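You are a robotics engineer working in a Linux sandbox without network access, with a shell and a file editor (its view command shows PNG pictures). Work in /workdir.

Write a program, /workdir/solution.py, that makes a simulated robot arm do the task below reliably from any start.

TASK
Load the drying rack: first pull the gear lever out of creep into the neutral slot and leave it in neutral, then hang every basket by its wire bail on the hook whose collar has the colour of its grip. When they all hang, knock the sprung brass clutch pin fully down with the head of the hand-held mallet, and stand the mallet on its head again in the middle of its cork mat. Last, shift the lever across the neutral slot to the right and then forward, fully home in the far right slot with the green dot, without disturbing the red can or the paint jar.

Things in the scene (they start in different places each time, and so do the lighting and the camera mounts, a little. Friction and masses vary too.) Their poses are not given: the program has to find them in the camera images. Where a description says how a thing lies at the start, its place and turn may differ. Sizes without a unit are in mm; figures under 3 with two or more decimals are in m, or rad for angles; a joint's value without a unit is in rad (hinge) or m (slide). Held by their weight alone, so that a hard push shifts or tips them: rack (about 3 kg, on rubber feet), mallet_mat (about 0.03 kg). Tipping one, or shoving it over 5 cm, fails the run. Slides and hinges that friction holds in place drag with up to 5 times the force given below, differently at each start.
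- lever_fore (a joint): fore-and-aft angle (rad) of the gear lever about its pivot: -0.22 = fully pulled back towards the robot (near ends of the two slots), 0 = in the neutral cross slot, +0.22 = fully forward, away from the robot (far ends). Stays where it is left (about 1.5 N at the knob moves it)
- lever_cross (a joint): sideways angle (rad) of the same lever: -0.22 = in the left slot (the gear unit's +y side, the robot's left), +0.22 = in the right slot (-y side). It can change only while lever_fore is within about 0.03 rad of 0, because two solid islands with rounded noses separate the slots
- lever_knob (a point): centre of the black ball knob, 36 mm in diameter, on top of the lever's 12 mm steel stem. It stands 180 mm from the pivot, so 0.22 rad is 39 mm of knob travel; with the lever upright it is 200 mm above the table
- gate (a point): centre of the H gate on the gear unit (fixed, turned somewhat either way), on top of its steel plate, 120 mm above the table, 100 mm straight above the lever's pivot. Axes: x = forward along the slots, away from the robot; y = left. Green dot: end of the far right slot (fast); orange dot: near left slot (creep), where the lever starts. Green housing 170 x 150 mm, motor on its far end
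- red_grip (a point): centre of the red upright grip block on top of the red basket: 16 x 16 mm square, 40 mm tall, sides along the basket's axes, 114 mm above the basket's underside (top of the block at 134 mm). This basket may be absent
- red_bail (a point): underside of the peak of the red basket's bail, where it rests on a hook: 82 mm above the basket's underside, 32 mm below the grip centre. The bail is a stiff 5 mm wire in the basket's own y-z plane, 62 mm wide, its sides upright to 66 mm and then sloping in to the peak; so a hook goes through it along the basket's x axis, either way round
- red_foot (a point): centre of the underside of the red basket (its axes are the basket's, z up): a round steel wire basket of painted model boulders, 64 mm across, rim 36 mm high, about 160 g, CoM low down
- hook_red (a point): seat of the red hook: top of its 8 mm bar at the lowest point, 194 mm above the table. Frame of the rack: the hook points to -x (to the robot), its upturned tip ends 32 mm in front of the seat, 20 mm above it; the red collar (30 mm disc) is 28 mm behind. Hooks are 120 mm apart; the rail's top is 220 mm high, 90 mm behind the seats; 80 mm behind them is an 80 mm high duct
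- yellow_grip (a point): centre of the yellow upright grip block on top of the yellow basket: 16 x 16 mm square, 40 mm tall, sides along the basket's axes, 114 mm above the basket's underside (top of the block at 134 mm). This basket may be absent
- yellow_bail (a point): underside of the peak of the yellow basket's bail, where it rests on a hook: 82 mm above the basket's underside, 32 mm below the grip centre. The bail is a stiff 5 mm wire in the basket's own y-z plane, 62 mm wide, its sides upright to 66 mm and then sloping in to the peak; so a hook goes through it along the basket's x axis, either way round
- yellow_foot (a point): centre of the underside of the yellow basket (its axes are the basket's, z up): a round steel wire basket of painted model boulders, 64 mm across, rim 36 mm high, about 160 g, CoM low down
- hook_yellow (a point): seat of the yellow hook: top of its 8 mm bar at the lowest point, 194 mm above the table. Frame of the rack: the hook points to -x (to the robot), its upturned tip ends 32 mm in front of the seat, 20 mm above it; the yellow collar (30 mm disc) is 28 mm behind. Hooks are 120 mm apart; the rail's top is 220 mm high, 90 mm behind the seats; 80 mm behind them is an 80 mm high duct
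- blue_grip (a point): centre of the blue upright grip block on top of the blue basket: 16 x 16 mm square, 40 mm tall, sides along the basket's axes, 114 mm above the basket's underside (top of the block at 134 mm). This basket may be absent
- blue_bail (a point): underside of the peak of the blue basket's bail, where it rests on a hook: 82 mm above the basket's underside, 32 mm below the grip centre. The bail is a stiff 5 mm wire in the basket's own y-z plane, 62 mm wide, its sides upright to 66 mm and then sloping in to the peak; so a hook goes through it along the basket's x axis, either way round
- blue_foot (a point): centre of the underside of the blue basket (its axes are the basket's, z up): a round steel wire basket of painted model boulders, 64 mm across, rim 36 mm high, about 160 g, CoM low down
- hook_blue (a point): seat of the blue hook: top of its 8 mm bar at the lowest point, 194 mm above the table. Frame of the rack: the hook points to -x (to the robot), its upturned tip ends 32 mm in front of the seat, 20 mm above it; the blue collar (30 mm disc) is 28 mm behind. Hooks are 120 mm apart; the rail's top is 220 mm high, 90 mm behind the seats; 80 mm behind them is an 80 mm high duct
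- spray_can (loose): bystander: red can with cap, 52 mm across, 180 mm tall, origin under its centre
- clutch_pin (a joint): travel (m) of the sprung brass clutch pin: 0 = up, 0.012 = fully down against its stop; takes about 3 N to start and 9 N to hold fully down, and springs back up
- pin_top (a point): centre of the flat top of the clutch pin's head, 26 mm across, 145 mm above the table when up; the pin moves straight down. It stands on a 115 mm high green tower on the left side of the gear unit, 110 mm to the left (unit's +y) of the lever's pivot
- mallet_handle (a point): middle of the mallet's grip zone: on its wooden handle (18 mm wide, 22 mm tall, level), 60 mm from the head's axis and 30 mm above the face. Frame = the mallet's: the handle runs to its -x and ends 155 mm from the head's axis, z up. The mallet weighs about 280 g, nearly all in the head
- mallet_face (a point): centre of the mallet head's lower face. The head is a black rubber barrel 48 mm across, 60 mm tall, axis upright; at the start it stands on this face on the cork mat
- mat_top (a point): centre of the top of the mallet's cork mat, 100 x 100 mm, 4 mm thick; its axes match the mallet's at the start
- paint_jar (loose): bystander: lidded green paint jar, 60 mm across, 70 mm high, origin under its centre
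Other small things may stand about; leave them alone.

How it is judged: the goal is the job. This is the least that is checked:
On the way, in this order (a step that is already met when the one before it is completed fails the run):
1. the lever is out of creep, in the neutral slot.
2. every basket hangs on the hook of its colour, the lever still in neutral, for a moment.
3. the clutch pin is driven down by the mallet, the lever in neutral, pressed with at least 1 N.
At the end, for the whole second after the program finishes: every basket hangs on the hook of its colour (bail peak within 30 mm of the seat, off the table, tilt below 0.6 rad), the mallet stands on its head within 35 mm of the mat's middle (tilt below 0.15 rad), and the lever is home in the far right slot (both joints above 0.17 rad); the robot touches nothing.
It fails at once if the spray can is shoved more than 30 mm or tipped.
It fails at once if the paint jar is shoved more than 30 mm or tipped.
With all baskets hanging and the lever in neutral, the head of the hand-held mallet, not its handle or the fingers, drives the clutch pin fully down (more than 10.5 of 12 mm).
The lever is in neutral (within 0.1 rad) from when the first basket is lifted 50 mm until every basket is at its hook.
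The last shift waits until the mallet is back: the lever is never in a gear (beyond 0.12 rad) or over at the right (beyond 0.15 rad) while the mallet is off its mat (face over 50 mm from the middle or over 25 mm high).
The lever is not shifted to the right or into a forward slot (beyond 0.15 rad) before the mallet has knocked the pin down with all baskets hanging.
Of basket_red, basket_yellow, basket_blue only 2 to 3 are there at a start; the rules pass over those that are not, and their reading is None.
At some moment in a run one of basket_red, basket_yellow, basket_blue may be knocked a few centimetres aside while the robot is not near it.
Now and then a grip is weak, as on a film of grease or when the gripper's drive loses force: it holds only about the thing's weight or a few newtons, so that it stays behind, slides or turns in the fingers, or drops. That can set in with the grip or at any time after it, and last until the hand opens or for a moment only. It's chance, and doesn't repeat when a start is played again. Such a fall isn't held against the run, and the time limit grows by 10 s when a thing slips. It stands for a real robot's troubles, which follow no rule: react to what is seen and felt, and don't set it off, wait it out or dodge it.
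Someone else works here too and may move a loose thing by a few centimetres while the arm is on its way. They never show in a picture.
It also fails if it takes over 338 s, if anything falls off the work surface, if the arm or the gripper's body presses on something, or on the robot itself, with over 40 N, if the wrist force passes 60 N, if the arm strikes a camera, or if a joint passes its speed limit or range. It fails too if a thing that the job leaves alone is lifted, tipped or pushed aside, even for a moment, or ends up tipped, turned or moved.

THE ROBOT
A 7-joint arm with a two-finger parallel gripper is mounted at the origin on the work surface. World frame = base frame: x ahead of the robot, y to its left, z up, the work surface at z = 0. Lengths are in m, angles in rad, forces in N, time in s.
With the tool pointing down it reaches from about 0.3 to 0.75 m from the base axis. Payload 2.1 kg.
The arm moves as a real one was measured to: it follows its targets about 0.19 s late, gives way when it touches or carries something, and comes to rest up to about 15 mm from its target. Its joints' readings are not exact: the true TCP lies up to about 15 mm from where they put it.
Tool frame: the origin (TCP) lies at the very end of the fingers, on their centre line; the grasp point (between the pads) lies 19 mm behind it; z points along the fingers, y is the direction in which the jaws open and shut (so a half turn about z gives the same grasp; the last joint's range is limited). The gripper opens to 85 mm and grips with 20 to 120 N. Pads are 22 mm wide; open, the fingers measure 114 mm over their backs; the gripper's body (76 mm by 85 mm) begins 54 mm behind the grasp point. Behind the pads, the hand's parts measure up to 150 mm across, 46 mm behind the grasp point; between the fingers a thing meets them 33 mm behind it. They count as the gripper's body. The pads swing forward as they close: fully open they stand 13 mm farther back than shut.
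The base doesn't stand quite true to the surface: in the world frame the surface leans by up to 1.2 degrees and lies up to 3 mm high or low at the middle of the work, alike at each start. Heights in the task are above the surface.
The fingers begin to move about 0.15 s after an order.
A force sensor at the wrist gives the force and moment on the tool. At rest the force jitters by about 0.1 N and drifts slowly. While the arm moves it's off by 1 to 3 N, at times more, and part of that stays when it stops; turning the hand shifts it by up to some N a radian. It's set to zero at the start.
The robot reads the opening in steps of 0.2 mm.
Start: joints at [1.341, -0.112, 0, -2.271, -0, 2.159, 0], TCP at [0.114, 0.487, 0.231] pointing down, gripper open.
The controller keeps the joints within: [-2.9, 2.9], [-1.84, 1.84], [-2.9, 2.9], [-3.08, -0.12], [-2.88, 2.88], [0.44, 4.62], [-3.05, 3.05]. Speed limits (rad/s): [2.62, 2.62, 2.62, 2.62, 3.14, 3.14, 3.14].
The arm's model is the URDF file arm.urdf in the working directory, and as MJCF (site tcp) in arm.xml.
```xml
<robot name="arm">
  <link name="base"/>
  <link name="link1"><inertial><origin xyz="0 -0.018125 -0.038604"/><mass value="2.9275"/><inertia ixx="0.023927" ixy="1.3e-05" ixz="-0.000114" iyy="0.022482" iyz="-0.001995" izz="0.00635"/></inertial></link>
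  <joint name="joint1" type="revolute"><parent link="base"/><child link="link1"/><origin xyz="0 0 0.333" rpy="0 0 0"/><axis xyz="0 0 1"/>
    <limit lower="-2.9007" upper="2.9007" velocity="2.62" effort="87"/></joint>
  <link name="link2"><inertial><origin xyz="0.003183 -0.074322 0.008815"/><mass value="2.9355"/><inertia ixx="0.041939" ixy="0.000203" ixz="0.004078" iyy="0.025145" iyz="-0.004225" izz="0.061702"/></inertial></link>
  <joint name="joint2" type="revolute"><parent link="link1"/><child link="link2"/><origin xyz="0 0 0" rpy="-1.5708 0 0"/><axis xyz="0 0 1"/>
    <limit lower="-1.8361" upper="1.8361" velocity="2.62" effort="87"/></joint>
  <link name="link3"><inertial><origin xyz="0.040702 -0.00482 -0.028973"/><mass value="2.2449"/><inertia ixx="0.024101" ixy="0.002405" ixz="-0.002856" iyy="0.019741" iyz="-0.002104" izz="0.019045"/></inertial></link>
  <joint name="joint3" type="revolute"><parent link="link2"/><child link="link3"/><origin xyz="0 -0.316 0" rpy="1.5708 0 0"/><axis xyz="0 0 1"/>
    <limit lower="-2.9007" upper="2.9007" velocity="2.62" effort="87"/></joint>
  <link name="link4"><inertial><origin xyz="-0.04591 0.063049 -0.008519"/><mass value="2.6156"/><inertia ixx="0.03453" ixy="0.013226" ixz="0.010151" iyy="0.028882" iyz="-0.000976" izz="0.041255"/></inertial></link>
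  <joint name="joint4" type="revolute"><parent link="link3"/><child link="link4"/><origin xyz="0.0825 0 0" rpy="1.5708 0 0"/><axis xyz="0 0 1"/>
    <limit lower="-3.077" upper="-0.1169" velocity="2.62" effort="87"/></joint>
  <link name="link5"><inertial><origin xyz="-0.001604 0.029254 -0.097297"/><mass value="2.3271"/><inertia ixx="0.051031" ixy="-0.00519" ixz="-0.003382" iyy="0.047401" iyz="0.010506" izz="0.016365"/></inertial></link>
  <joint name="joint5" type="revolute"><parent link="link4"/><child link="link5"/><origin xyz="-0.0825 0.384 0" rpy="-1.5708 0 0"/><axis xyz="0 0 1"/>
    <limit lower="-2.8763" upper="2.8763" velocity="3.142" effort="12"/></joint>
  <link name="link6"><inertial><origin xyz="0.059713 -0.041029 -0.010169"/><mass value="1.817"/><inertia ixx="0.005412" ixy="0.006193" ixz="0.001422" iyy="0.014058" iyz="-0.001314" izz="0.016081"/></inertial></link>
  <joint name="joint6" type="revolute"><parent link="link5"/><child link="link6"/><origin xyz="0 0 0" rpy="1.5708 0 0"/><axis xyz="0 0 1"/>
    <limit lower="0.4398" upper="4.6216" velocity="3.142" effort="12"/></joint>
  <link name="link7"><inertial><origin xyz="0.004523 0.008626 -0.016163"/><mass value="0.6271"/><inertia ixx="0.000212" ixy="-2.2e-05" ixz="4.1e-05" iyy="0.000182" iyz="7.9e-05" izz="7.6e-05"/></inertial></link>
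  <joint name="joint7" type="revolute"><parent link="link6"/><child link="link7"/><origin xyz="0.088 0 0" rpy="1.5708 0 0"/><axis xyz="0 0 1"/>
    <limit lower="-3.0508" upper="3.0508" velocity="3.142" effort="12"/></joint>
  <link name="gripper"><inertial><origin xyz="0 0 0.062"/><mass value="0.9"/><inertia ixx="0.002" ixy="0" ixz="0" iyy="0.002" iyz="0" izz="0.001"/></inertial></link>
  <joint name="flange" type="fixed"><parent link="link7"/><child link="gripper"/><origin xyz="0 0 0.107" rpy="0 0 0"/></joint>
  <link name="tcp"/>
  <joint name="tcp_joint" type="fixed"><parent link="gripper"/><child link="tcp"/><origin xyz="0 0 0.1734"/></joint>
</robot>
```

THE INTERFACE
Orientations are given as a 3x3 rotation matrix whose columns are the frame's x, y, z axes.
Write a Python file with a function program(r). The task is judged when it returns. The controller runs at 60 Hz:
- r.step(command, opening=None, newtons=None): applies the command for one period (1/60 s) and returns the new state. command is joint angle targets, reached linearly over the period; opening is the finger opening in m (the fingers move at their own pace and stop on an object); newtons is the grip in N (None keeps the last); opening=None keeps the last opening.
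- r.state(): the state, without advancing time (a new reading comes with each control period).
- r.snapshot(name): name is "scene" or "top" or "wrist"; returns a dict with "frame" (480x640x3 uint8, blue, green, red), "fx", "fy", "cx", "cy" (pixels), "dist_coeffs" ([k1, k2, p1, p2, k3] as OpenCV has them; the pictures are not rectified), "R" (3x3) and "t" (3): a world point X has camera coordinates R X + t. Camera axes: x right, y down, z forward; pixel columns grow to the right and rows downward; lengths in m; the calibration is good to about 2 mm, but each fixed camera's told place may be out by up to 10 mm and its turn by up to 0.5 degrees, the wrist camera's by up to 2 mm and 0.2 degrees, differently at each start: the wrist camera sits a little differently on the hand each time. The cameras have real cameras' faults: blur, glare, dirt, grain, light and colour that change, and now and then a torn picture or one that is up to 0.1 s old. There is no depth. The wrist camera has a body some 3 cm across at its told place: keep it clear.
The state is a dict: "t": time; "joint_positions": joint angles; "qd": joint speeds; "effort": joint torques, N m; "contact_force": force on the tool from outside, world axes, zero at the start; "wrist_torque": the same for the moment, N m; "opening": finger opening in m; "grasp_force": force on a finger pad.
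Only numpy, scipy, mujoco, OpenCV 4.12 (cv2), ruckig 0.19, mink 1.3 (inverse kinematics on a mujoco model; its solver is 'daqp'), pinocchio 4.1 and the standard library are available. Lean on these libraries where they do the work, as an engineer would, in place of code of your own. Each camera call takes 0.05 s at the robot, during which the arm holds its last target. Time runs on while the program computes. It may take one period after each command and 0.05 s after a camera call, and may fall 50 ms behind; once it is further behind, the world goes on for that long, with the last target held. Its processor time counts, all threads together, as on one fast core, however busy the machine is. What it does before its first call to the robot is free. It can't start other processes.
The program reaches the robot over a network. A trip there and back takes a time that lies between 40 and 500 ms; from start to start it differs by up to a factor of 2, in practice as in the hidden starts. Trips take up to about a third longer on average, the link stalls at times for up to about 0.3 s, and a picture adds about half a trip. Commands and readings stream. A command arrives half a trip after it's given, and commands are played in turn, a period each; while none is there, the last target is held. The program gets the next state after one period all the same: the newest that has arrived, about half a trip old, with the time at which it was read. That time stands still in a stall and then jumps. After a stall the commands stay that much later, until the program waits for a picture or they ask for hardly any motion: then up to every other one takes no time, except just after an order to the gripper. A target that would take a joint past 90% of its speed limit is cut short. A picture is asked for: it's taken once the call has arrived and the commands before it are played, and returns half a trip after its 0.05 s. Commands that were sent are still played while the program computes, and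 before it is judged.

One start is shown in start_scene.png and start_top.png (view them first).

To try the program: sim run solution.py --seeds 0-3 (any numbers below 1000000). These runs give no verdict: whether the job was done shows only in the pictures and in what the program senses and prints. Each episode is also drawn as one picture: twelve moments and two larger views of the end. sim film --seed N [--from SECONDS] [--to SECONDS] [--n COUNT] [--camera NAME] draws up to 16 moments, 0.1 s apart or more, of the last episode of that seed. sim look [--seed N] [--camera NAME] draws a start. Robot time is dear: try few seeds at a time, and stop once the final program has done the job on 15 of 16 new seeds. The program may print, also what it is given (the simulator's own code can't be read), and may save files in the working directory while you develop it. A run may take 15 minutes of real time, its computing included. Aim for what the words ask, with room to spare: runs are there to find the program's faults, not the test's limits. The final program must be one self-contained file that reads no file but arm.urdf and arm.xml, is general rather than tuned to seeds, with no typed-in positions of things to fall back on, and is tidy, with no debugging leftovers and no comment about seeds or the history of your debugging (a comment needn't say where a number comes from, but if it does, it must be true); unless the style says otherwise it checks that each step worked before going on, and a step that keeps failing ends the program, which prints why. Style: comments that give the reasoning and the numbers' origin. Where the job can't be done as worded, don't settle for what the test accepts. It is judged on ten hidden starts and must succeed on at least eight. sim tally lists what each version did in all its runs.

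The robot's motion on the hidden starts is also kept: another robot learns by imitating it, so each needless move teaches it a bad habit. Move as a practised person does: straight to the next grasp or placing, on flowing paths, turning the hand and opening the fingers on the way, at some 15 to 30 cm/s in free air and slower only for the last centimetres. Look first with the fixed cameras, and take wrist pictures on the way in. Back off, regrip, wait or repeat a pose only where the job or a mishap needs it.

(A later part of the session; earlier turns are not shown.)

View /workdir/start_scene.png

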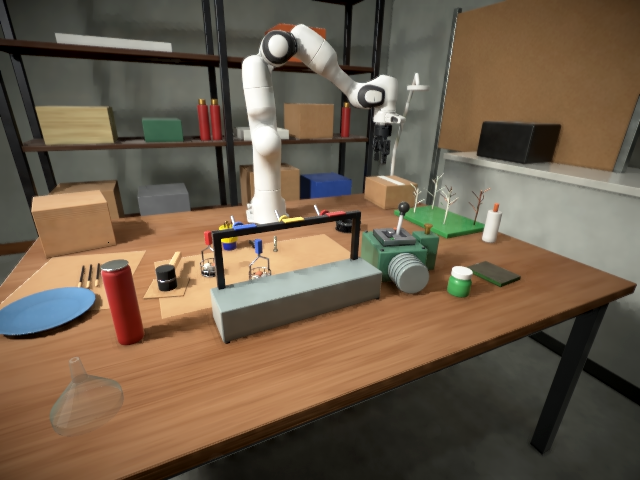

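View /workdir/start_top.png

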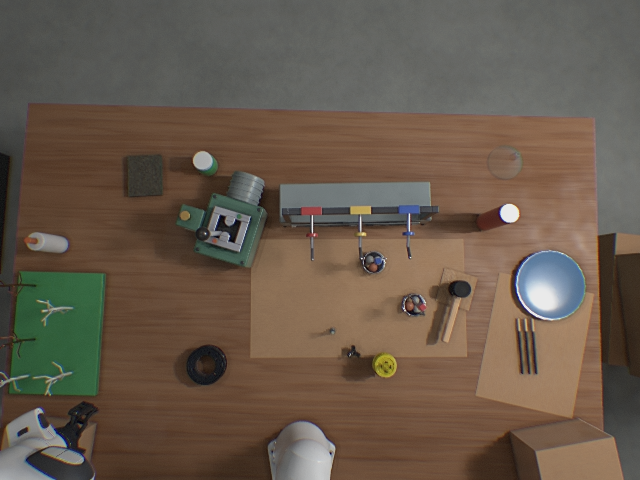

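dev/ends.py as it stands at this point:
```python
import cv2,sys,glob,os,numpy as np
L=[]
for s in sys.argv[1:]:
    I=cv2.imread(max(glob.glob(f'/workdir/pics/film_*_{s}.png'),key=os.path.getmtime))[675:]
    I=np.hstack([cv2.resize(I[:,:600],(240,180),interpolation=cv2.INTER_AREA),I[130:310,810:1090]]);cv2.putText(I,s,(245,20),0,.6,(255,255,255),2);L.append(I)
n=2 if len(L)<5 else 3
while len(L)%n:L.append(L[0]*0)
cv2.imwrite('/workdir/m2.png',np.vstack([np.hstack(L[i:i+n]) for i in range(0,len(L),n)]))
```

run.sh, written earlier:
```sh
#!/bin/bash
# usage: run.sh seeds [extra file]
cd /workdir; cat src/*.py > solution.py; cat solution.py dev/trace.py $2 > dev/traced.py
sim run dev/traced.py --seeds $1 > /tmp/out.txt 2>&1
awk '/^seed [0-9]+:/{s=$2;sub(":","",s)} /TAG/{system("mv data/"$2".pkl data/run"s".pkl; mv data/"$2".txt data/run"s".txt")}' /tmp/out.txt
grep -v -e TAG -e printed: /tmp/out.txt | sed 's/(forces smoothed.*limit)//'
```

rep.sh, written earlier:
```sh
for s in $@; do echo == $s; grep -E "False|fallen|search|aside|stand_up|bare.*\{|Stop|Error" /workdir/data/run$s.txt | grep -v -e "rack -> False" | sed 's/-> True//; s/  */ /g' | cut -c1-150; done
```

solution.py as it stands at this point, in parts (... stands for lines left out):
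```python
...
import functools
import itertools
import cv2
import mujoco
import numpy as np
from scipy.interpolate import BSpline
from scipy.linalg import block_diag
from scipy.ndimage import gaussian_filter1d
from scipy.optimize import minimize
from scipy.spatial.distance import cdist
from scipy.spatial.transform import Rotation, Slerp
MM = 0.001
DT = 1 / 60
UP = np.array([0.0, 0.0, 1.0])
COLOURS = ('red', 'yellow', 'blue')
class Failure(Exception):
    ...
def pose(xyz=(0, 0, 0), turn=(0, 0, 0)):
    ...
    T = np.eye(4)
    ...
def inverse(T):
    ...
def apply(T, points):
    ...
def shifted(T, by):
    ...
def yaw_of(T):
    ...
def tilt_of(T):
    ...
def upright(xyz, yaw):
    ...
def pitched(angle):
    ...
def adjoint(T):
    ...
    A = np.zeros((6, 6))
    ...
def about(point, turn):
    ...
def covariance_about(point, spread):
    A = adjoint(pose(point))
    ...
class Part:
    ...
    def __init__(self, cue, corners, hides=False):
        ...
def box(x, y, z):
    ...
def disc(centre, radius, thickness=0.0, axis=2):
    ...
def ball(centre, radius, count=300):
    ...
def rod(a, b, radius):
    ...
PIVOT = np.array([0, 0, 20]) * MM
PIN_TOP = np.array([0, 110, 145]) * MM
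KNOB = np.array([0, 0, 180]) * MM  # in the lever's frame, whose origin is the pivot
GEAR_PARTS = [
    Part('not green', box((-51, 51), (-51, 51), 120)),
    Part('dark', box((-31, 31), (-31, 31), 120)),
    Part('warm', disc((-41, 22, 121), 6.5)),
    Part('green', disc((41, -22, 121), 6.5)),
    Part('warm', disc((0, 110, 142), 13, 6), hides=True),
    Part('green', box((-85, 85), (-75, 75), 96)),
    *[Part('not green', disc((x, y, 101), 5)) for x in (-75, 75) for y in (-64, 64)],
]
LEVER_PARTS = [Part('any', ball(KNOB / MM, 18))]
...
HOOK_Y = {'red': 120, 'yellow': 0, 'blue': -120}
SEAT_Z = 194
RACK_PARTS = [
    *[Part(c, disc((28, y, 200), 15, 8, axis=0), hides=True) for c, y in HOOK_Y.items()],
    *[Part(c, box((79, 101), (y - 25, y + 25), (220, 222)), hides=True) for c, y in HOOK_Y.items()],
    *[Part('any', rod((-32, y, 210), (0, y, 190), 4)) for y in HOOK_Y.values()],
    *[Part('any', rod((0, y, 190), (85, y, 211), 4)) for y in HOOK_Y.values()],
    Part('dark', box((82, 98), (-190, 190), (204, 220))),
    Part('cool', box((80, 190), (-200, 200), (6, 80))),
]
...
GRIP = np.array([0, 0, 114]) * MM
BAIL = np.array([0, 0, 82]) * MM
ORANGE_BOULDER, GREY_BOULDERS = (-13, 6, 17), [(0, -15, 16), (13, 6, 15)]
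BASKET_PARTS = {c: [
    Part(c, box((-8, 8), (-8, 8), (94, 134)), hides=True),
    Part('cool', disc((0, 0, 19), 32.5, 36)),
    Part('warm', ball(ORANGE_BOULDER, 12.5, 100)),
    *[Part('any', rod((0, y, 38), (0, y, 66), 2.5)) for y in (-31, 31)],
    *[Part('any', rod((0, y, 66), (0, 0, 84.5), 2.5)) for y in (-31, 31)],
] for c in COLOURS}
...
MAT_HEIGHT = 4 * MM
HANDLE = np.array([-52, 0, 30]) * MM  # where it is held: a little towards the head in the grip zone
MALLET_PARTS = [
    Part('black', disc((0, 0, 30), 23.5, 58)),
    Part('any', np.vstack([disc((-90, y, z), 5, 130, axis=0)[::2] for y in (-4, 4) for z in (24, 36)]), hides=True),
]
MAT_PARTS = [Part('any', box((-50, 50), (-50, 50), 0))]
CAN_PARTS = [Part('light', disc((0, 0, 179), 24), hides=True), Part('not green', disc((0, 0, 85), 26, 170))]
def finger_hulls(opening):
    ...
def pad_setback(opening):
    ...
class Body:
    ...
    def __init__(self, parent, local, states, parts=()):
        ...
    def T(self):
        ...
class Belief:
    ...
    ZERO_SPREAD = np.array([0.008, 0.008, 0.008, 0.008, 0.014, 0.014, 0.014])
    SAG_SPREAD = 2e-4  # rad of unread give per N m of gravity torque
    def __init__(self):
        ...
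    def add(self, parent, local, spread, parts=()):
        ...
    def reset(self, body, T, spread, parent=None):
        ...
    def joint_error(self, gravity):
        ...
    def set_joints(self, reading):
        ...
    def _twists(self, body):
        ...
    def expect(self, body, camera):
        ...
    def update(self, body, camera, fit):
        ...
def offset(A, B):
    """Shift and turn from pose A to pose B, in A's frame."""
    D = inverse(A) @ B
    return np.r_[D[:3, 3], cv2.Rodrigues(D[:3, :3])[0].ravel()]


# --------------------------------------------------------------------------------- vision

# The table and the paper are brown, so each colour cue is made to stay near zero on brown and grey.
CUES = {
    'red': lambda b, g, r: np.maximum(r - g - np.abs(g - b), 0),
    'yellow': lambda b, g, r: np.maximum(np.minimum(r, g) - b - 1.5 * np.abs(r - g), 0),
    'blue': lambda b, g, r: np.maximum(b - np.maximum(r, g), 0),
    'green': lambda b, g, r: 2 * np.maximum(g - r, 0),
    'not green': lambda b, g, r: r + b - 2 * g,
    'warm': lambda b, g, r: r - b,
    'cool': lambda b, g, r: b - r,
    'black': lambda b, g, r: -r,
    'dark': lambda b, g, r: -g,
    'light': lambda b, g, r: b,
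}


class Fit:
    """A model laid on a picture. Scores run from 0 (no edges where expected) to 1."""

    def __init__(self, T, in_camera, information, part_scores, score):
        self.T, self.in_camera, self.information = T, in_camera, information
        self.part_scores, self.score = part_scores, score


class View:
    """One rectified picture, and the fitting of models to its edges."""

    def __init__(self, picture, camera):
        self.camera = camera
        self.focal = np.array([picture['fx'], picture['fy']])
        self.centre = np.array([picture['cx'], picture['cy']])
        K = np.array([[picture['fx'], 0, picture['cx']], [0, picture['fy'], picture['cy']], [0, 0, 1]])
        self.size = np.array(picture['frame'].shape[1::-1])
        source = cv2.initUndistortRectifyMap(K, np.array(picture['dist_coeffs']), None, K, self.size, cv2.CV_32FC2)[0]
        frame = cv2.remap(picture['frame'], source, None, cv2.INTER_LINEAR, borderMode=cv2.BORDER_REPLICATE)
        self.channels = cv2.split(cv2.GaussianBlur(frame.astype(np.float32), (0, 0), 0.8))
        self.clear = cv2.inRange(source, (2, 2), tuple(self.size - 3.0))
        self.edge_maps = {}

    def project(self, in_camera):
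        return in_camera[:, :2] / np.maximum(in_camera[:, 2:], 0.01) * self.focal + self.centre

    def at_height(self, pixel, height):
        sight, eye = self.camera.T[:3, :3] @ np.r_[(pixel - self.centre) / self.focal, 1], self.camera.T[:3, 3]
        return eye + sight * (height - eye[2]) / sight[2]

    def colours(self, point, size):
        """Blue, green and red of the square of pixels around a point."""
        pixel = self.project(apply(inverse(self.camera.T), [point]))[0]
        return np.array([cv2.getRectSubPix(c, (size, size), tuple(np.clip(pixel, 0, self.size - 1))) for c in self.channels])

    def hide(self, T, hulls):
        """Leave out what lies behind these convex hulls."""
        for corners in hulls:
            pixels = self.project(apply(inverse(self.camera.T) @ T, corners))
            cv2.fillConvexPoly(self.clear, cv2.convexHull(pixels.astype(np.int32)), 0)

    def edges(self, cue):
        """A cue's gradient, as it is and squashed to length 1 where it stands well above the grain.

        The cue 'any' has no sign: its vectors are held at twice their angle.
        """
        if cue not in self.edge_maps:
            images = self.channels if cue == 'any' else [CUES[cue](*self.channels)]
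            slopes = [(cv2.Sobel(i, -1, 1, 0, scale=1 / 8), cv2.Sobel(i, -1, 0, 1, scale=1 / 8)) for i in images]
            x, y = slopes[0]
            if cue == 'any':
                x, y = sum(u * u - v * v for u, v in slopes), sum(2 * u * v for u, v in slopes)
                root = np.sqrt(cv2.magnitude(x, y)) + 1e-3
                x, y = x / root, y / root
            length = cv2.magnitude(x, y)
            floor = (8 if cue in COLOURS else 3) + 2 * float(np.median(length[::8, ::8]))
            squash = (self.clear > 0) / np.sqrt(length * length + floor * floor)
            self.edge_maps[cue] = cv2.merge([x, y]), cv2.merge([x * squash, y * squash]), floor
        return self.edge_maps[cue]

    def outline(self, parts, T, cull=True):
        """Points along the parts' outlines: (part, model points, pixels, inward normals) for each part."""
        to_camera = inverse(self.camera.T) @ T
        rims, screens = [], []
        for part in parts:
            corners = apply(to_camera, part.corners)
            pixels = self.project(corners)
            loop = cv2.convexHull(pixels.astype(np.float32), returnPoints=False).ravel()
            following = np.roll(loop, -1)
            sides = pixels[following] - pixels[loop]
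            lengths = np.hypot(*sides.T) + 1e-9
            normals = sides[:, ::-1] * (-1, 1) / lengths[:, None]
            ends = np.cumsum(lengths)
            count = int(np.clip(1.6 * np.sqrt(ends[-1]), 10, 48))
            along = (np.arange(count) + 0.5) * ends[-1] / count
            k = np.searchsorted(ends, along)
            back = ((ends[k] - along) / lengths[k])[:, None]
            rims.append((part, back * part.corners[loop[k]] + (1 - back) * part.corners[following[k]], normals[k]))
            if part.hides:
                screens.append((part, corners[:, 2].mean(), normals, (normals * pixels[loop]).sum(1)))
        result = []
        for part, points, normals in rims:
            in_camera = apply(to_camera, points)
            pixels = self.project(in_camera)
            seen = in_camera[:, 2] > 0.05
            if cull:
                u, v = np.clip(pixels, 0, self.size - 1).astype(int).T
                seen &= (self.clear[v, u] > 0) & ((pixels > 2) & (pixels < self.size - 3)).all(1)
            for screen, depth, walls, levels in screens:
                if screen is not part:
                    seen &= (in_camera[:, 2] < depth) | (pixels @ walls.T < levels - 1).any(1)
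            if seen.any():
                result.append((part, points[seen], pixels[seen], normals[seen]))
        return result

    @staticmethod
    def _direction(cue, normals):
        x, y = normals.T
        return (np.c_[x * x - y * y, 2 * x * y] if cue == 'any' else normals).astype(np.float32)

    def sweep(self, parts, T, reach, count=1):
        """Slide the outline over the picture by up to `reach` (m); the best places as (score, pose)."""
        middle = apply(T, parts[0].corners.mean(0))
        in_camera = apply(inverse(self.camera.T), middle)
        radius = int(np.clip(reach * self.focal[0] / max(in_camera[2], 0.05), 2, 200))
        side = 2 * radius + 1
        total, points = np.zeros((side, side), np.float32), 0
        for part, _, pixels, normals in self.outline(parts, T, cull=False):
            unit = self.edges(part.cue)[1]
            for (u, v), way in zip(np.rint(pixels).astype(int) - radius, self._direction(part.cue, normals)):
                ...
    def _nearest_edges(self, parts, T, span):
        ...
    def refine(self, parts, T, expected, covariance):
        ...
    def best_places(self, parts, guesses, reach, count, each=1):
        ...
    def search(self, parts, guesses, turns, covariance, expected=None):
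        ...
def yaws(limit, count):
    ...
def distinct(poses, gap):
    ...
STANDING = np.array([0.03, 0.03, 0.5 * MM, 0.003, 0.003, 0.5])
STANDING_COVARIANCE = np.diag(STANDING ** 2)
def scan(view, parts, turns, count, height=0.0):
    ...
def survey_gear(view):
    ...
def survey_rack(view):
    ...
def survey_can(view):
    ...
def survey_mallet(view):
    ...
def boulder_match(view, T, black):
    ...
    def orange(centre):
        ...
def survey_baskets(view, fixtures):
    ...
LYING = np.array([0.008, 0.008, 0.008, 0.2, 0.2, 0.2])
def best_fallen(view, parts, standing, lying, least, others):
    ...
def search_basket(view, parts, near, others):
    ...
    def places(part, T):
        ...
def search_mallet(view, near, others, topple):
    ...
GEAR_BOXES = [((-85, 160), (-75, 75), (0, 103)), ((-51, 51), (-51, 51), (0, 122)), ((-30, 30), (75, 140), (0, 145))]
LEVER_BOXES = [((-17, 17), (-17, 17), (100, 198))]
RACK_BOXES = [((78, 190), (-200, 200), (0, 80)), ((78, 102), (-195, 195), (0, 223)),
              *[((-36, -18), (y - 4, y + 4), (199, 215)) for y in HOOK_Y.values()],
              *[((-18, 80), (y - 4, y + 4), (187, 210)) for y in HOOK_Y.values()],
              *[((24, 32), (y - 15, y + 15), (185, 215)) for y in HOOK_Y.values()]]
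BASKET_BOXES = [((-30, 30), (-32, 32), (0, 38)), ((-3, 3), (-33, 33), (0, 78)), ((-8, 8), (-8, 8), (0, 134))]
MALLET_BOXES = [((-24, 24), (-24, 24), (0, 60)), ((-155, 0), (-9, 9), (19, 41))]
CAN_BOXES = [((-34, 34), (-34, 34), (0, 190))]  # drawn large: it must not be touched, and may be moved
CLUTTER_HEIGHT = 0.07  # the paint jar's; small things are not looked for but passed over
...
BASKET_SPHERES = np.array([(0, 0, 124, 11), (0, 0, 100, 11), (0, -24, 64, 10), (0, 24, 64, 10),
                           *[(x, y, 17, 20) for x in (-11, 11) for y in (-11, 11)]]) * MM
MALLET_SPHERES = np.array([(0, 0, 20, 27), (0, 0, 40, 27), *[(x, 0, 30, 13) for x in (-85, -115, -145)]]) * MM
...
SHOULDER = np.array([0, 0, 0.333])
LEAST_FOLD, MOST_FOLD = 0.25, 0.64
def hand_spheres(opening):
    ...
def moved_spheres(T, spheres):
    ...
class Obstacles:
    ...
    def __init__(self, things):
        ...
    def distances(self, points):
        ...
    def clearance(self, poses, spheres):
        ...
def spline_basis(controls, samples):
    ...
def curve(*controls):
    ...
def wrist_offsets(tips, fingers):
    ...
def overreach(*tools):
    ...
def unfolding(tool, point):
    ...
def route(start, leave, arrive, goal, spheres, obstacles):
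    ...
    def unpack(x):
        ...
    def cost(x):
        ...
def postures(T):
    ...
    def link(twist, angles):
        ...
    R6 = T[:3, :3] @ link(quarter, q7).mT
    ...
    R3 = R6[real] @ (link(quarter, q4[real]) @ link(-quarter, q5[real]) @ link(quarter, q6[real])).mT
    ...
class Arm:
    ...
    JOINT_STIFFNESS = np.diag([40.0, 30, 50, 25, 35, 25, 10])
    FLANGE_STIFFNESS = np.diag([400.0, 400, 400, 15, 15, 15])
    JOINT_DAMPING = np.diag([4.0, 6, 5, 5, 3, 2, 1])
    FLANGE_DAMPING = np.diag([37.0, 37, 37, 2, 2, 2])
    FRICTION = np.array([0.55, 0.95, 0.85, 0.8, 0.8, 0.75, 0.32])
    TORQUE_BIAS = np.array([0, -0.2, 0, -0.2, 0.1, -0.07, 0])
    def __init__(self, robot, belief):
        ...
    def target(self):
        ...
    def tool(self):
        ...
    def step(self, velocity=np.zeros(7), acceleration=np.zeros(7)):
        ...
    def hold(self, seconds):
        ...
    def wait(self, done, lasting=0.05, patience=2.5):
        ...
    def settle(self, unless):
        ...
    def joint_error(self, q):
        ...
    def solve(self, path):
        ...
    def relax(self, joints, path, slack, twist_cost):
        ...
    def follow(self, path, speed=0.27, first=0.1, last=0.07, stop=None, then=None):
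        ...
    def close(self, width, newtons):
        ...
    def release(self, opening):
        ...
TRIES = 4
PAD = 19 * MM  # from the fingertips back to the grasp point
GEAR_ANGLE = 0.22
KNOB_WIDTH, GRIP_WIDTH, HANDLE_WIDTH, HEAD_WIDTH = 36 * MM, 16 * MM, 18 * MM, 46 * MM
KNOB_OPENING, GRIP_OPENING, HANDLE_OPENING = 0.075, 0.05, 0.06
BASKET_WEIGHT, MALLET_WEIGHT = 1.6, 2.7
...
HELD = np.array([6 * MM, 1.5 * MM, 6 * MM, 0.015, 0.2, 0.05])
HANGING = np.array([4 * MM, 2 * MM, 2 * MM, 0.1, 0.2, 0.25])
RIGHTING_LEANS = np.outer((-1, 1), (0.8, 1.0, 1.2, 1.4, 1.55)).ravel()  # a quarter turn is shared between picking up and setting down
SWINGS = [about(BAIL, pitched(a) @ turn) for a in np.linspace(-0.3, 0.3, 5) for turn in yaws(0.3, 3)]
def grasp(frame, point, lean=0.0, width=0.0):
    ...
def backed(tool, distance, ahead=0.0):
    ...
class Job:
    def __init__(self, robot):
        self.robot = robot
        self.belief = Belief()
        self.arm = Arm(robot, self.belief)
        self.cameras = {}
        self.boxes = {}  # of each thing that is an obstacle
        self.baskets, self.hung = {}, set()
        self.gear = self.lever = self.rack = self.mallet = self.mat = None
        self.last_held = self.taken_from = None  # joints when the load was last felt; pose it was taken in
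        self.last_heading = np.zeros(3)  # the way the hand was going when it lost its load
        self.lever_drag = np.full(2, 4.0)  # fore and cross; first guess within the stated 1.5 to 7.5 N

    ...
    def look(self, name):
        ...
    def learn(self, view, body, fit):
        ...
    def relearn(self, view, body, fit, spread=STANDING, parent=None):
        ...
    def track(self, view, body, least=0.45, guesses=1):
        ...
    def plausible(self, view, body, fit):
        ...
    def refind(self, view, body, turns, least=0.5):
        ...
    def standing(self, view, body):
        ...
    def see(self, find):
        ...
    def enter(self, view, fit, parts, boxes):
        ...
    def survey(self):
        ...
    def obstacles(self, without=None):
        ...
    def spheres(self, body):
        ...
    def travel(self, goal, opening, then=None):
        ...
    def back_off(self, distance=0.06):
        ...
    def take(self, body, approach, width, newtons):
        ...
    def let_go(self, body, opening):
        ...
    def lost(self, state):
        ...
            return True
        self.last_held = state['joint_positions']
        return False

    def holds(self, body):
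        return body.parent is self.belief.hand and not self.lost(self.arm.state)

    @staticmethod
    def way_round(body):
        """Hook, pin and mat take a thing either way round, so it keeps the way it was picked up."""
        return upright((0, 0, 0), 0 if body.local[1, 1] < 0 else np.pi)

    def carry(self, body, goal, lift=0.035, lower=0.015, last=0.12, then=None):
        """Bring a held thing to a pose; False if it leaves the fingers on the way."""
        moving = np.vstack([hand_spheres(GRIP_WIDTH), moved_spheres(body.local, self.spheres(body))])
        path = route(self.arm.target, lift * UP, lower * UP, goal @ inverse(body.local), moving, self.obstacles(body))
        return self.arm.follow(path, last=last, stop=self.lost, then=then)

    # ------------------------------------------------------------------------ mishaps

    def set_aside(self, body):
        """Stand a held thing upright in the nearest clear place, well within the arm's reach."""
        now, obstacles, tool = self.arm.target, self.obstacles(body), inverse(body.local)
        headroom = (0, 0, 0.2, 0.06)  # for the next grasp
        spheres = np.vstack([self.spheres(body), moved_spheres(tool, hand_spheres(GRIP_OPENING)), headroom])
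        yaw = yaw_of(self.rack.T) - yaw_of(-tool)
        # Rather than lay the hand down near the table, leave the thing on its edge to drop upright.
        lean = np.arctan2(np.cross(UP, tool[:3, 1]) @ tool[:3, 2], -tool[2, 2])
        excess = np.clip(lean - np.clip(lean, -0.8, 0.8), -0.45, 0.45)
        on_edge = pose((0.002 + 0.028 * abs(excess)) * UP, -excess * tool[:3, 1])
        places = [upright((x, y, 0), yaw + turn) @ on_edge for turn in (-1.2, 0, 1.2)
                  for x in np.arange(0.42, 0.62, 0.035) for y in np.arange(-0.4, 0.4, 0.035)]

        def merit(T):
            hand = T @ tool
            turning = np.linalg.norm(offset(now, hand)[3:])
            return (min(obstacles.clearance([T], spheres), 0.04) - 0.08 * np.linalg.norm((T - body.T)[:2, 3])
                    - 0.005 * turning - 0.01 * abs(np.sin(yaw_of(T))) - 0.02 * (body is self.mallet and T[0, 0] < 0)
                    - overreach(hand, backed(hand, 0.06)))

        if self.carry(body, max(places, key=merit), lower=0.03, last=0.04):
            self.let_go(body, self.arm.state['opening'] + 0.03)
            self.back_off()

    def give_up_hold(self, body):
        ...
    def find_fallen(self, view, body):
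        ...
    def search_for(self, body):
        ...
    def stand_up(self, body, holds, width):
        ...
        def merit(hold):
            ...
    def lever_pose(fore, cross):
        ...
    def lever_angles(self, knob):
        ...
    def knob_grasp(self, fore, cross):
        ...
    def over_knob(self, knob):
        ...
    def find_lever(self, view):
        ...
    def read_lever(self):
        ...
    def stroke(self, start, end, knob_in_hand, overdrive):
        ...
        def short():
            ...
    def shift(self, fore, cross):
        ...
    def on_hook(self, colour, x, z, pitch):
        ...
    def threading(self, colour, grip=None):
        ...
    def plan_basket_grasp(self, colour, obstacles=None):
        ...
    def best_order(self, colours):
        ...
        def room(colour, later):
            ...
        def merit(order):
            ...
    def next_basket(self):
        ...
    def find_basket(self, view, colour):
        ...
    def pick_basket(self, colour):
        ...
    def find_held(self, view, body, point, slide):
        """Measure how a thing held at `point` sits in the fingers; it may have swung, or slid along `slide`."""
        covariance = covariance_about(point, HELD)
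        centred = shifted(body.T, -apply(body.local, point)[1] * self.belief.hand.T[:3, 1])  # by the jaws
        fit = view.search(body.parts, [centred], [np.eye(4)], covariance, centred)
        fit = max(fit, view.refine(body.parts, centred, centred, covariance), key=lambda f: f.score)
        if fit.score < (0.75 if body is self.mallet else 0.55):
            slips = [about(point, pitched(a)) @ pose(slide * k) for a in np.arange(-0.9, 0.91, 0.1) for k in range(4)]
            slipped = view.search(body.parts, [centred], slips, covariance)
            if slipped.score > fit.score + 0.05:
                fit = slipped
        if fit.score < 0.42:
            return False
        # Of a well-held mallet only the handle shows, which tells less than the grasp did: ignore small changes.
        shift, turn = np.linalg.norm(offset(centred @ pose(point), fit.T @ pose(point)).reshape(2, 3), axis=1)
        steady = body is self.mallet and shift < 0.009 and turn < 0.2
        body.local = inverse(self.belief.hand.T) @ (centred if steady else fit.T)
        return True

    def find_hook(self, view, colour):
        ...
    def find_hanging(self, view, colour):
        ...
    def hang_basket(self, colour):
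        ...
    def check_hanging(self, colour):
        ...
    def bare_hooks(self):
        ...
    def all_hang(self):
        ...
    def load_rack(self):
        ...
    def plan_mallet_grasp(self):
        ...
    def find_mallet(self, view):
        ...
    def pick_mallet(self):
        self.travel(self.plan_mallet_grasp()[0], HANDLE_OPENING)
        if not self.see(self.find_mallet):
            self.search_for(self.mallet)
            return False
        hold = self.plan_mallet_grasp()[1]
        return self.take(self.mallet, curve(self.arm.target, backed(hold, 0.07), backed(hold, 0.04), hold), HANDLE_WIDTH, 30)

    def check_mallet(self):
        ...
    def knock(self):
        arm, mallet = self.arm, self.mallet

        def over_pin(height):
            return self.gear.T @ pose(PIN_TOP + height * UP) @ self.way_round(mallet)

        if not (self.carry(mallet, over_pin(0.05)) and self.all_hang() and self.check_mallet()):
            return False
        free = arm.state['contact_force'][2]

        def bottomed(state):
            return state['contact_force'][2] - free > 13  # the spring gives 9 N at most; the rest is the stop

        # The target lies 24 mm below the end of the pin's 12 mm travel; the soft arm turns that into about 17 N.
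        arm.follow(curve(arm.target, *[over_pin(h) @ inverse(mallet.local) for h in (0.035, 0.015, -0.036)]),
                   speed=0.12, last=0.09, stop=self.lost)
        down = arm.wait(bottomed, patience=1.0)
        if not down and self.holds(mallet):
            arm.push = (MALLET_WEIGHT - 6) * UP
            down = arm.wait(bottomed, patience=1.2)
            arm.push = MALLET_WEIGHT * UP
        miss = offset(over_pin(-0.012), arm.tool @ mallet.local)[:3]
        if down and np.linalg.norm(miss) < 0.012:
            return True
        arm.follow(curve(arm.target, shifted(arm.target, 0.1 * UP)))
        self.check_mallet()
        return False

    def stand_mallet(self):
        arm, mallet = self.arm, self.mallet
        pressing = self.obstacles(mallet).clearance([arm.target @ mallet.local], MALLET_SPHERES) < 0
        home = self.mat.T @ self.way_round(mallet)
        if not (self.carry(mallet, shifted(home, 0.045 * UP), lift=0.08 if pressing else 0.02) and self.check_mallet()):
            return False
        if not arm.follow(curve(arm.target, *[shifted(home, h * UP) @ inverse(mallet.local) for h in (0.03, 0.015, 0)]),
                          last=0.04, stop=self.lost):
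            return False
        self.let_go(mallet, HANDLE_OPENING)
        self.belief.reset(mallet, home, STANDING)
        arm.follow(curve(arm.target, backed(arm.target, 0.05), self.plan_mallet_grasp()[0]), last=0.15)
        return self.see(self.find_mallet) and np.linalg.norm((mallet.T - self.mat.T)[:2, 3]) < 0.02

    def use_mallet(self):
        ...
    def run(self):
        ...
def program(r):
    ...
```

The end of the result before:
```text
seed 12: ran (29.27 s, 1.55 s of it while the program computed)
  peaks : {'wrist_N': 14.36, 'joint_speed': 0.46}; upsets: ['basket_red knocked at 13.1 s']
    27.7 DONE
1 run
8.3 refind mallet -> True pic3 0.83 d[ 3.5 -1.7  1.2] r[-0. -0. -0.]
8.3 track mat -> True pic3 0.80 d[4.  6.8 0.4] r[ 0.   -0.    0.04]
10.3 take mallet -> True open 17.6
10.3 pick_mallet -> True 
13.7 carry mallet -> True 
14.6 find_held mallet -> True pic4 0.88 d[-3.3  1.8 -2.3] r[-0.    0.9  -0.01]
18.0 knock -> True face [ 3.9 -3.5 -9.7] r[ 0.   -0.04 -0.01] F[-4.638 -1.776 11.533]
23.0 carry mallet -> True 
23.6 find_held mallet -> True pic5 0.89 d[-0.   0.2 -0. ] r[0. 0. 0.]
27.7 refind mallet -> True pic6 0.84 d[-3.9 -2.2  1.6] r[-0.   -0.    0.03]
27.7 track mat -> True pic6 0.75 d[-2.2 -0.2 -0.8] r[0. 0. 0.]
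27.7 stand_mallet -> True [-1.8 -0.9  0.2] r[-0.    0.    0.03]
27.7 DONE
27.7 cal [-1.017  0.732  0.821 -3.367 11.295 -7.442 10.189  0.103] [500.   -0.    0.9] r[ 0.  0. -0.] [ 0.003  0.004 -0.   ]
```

```bash
cd /workdir; export OMP_NUM_THREADS=1; python - <<'E'
exec(open('dev/ed.py').read())
s=open('src/g_job.py').read()
i=s.index("        # Rather than lay the hand down");j=s.index("        places = [upright((x, y, 0), yaw + turn)")
open('src/g_job.py','w').write(s[:i]+s[j:])
edit('src/g_job.py',("yaw + turn) @ on_edge for","yaw + turn) @ self.on_edge(body) for"),("upright((x, y, 0), yaw + turn)","upright((x, y, 2 * MM), yaw + turn)"),
("    def carry(self",'''    @staticmethod
    def on_edge(body):
        """How to set a thing down: level, unless that lays the hand down on the table. Then it is left
        on its edge, by up to 0.45 rad, to drop upright; the mallet's head would tip over at about 0.65 rad."""
        tool = inverse(body.local)
        lean = np.arctan2(np.cross(UP, tool[:3, 1]) @ tool[:3, 2], -tool[2, 2])
        excess = np.clip(lean - np.clip(lean, -0.8, 0.8), -0.45, 0.45)
        return pose(0.028 * abs(excess) * UP, -excess * tool[:3, 1])

    def carry(self'''),
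("""        if not (self.carry(mallet, shifted(home, 0.045 * UP), lift=0.08 if pressing else 0.02) and self.check_mallet()):
            return False
        if not arm.follow(curve(arm.target, *[shifted(home, h * UP) @ inverse(mallet.local) for h in (0.03, 0.015, 0)]),
                          last=0.04, stop=self.lost):
""","""        above = shifted(home @ self.on_edge(mallet), 0.045 * UP)
        if not (self.carry(mallet, above, lift=0.08 if pressing else 0.02) and self.check_mallet()):
            return False
        down = home @ self.on_edge(mallet) @ inverse(mallet.local)
        if not arm.follow(curve(arm.target, *[shifted(down, h * UP) for h in (0.03, 0.015, 0)]), last=0.04, stop=self.lost):
"""),
("""        free = arm.state['contact_force'][2]
""","""        if overreach(over_pin(0) @ inverse(mallet.local)) > 0.01:  # it has swung too far to be used
            return False
        free = arm.state['contact_force'][2]
"""),
("        return self.take(self.mallet, curve(self.arm.target, backed(hold, 0.07), backed(hold, 0.04), hold), HANDLE_WIDTH, 30)",
"""        approach = curve(self.arm.target, backed(hold, 0.07), backed(hold, 0.04), hold)
        return self.take(self.mallet, approach, HANDLE_WIDTH, self.mallet_grip)"""),
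("        self.lever_drag = np","        self.mallet_grip = 30  # light, so that a handle that swings in between the finger links is not crushed\n        self.lever_drag = np"),
("""        arm.follow(curve(arm.target, shifted(arm.target, 0.1 * UP)))
""","""        self.mallet_grip = 100  # the handle may have turned under the load
        arm.follow(curve(arm.target, shifted(arm.target, 0.1 * UP)))
"""),
("np.arange(-0.9, 0.91, 0.1) for k in range(4)","np.arange(-1.1, 1.11, 0.1) for k in range(4)"))
E
python dev/t3.py 1 9 11 49 55| cut -c1-200; sed -n '/^def grasp/,$p' src/g_job.py | sed -n '/def shift/,/def on_hook/p;/def hang_basket/,/def bare_hooks/p'; awk 'length>125' solution.py | wc -l; wc -l src/*
```

```bash
cd /workdir; dev/run.sh 0,21,40,77 | grep -v drawn; bash dev/rep.sh 0 21 40 77; grep -h -E "bare|knock|held mallet|stand_mallet" data/run{0,21,40,77}.txt | sed 's/  */ /g' | cut -c1-100; python dev/ends.py 0 21 40 77
```

```text
331.5293283512365
    def shift(self, fore, cross):
        """Bring the lever to these angles by way of the neutral slot, and check it by eye."""
        arm, goal = self.arm, np.array([fore, cross])
        self.travel(self.over_knob(apply(self.lever.T, KNOB)), KNOB_OPENING)
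        now = self.read_lever()
        for _ in range(TRIES):
            hold = self.knob_grasp(*now)
            arm.follow(curve(arm.target, backed(hold, 0.04), hold))
            if arm.close(KNOB_WIDTH, 50):
                knob_in_hand = apply(inverse(arm.tool) @ self.lever.T, KNOB)
                corners = [(0, now[1]), (0, cross), goal] if abs(now[1] - cross) > 0.1 else [goal]
                for corner in np.array(corners):
                    if np.abs(corner - now).max() > 0.035:
                        # A little more force at the end of a slot seats the lever fully.
                        if not self.stroke(now, corner, knob_in_hand, 2.0 if corner[0] > 0 else 0.0):
                            break
                        now = corner
            arm.push = np.zeros(3)
            arm.release(KNOB_OPENING)
            self.lever.local = self.lever_pose(*now)
            arm.follow(curve(arm.target, backed(arm.target, 0.04), self.over_knob(apply(self.lever.T, KNOB))), last=0.15)
            now = self.read_lever()
            # Between the islands the gate itself holds the lever in neutral, so there the check can be loose.
            if (goal - now < 0.03).all() if goal.any() else (np.abs(now) < (0.05, 0.08)).all():
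                return
        raise Failure(f'the lever stays at {now.round(2)} instead of {goal}')

    # ------------------------------------------------------------------------ baskets

    def on_hook(self, colour, x, z, pitch):
    def hang_basket(self, colour):
        arm, basket = self.arm, self.baskets[colour]
        way_round = self.way_round(basket)
        grip = way_round @ inverse(basket.local)
        before, *_, seated = self.threading(colour, grip)
        under_hook = tilt_of(grip) < np.pi - 0.45  # only there does the hand lean so far
        if not self.carry(basket, before @ way_round, lift=0.015 if under_hook else 0.035, lower=0, then=seated @ grip):
            return False
        for _ in range(2):
            if not self.see(lambda view: self.lost(arm.state) or self.find_hook(view, colour)) or self.lost(arm.state):
                return False
            grip = way_round @ inverse(basket.local)
            path = curve(arm.target, *[T @ grip for T in self.threading(colour, grip)])
            free = arm.state['contact_force']
            if arm.follow(path, speed=0.13, last=0.04,
                          stop=lambda s: self.lost(s) or np.linalg.norm(s['contact_force'] - free) > 8) or self.lost(arm.state):
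                break
            reached = np.linalg.norm((path - arm.target)[:, :3, 3], axis=1).argmin()
            arm.follow(curve(arm.target, *path[reached::-3], path[0]), speed=0.1)  # it caught on something
        else:
            return False
        self.let_go(basket, GRIP_OPENING)
        away = shifted(arm.target, self.rack.T[:3, :3] @ (-0.04, 0, 0.04))
        arm.follow(curve(arm.target, away @ pitched(-unfolding(away, away[:3, 3]))), last=0.15)
        return self.check_hanging(colour)

    def check_hanging(self, colour):
        """Look at the hook; if the basket is not on it, find where it fell."""
        basket = self.baskets[colour]
        if self.see(lambda view: self.find_hanging(view, colour)):
            return True
        self.belief.reset(basket, upright(basket.T[:3, 3] * (1, 1, 0), yaw_of(basket.T)), STANDING)
        self.search_for(basket)
        return False

    def bare_hooks(self):
6
   89 src/a_head.py
   96 src/b_models.py
   92 src/c_belief.py
  316 src/d_vision.py
  149 src/e_paths.py
  212 src/f_arm.py
  701 src/g_job.py
 1655 total
```

```text
seed 0: ran (68.69 s, 3.88 s of it while the program computed)
  peaks : {'wrist_N': 21.27, 'joint_speed': 0.46}; upsets: ['basket_red knocked at 41.4 s']
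    67.2 DONE
seed 21: ran (78.48 s, 3.61 s of it while the program computed)
  peaks : {'wrist_N': 14.09, 'joint_speed': 0.45}; upsets: ['basket_red knocked at 34.9 s']
    76.9 DONE
seed 40: ran (74.98 s, 3.29 s of it while the program computed)
  peaks : {'wrist_N': 17.64, 'joint_speed': 0.46}; upsets: ['basket_yellow knocked at 22.1 s']
    73.5 DONE
seed 77: ran (71.0 s, 3.6 s of it while the program computed)
  peaks : {'wrist_N': 15.25, 'joint_speed': 0.46}; upsets: ['basket_red knocked at 26.3 s']
    69.5 DONE
4 run
== 0
== 21
== 40
== 77
47.5 bare_hooks -> set() yellow 0.78 blue 0.87 red 0.71
48.0 find_held mallet -> True pic14 0.80 d[-0. 1.5 0. ] r[0. 0. 0.]
49.4 knock -> True face [ 6.4 -2.2 -11.7] r[-0.01 -0.04 -0. ] F[-3.289 -9.687 14.78 ]
54.1 find_held mallet -> True pic15 0.84 d[-0. 0. -0.] r[0. 0. 0.]
57.1 stand_mallet -> True [ 1.4 1.9 -0.2] r[0. 0. 0.02]
57.6 bare_hooks -> set() yellow 0.78 blue 0.85 red 0.66
67.2 bare_hooks -> set() yellow 0.78 blue 0.85 red 0.64
53.4 bare_hooks -> set() yellow 0.79 red 0.82 blue 0.78
54.2 find_held mallet -> True pic14 0.86 d[0. 2.7 0. ] r[0. 0. 0.]
55.8 knock -> True face [ 2.1 -2.2 -11.6] r[-0. -0.02 -0.01] F[-5.736 -4.853 10.695]
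61.4 find_held mallet -> True pic15 0.85 d[-0. -0. -0.] r[0. 0. 0.]
64.8 stand_mallet -> True [ 2.4 2.2 -0.3] r[-0. 0. 0.]
65.5 bare_hooks -> set() yellow 0.78 red 0.83 blue 0.78
76.9 bare_hooks -> set() yellow 0.79 red 0.83 blue 0.77
52.2 bare_hooks -> set() red 0.83 blue 0.79 yellow 0.79
52.7 find_held mallet -> True pic14 0.90 d[-0. 2.2 0. ] r[0. 0. 0.]
54.2 knock -> True face [ 2.9 -2.3 -14.5] r[-0. -0.02 -0.01] F[-6.992 -4.842 11.372]
59.6 find_held mallet -> True pic15 0.77 d[-0. 0. -0.] r[0. 0. 0.]
62.4 stand_mallet -> True [ 3.3 1.4 -0.4] r[-0. 0. 0.]
63.0 bare_hooks -> set() red 0.83 blue 0.80 yellow 0.79
73.5 bare_hooks -> set() red 0.86 blue 0.80 yellow 0.78
49.0 bare_hooks -> set() red 0.81 blue 0.79 yellow 0.78
49.6 find_held mallet -> True pic14 0.84 d[-0. 2. 0.] r[0. 0. 0.]
50.8 knock -> True face [ 2.2 -2.3 -11.3] r[-0. -0.01 -0.01] F[-7.343 -4.558 10.397]
56.1 find_held mallet -> True pic15 0.69 d[-9.6 0.4 -0.2] r[ 0. -0.26 -0.01]
59.1 stand_mallet -> True [ 5.5 0.2 -0.1] r[0. 0. 0.01]
59.6 bare_hooks -> set() red 0.81 blue 0.79 yellow 0.79
69.5 bare_hooks -> set() red 0.81 blue 0.78 yellow 0.77
```

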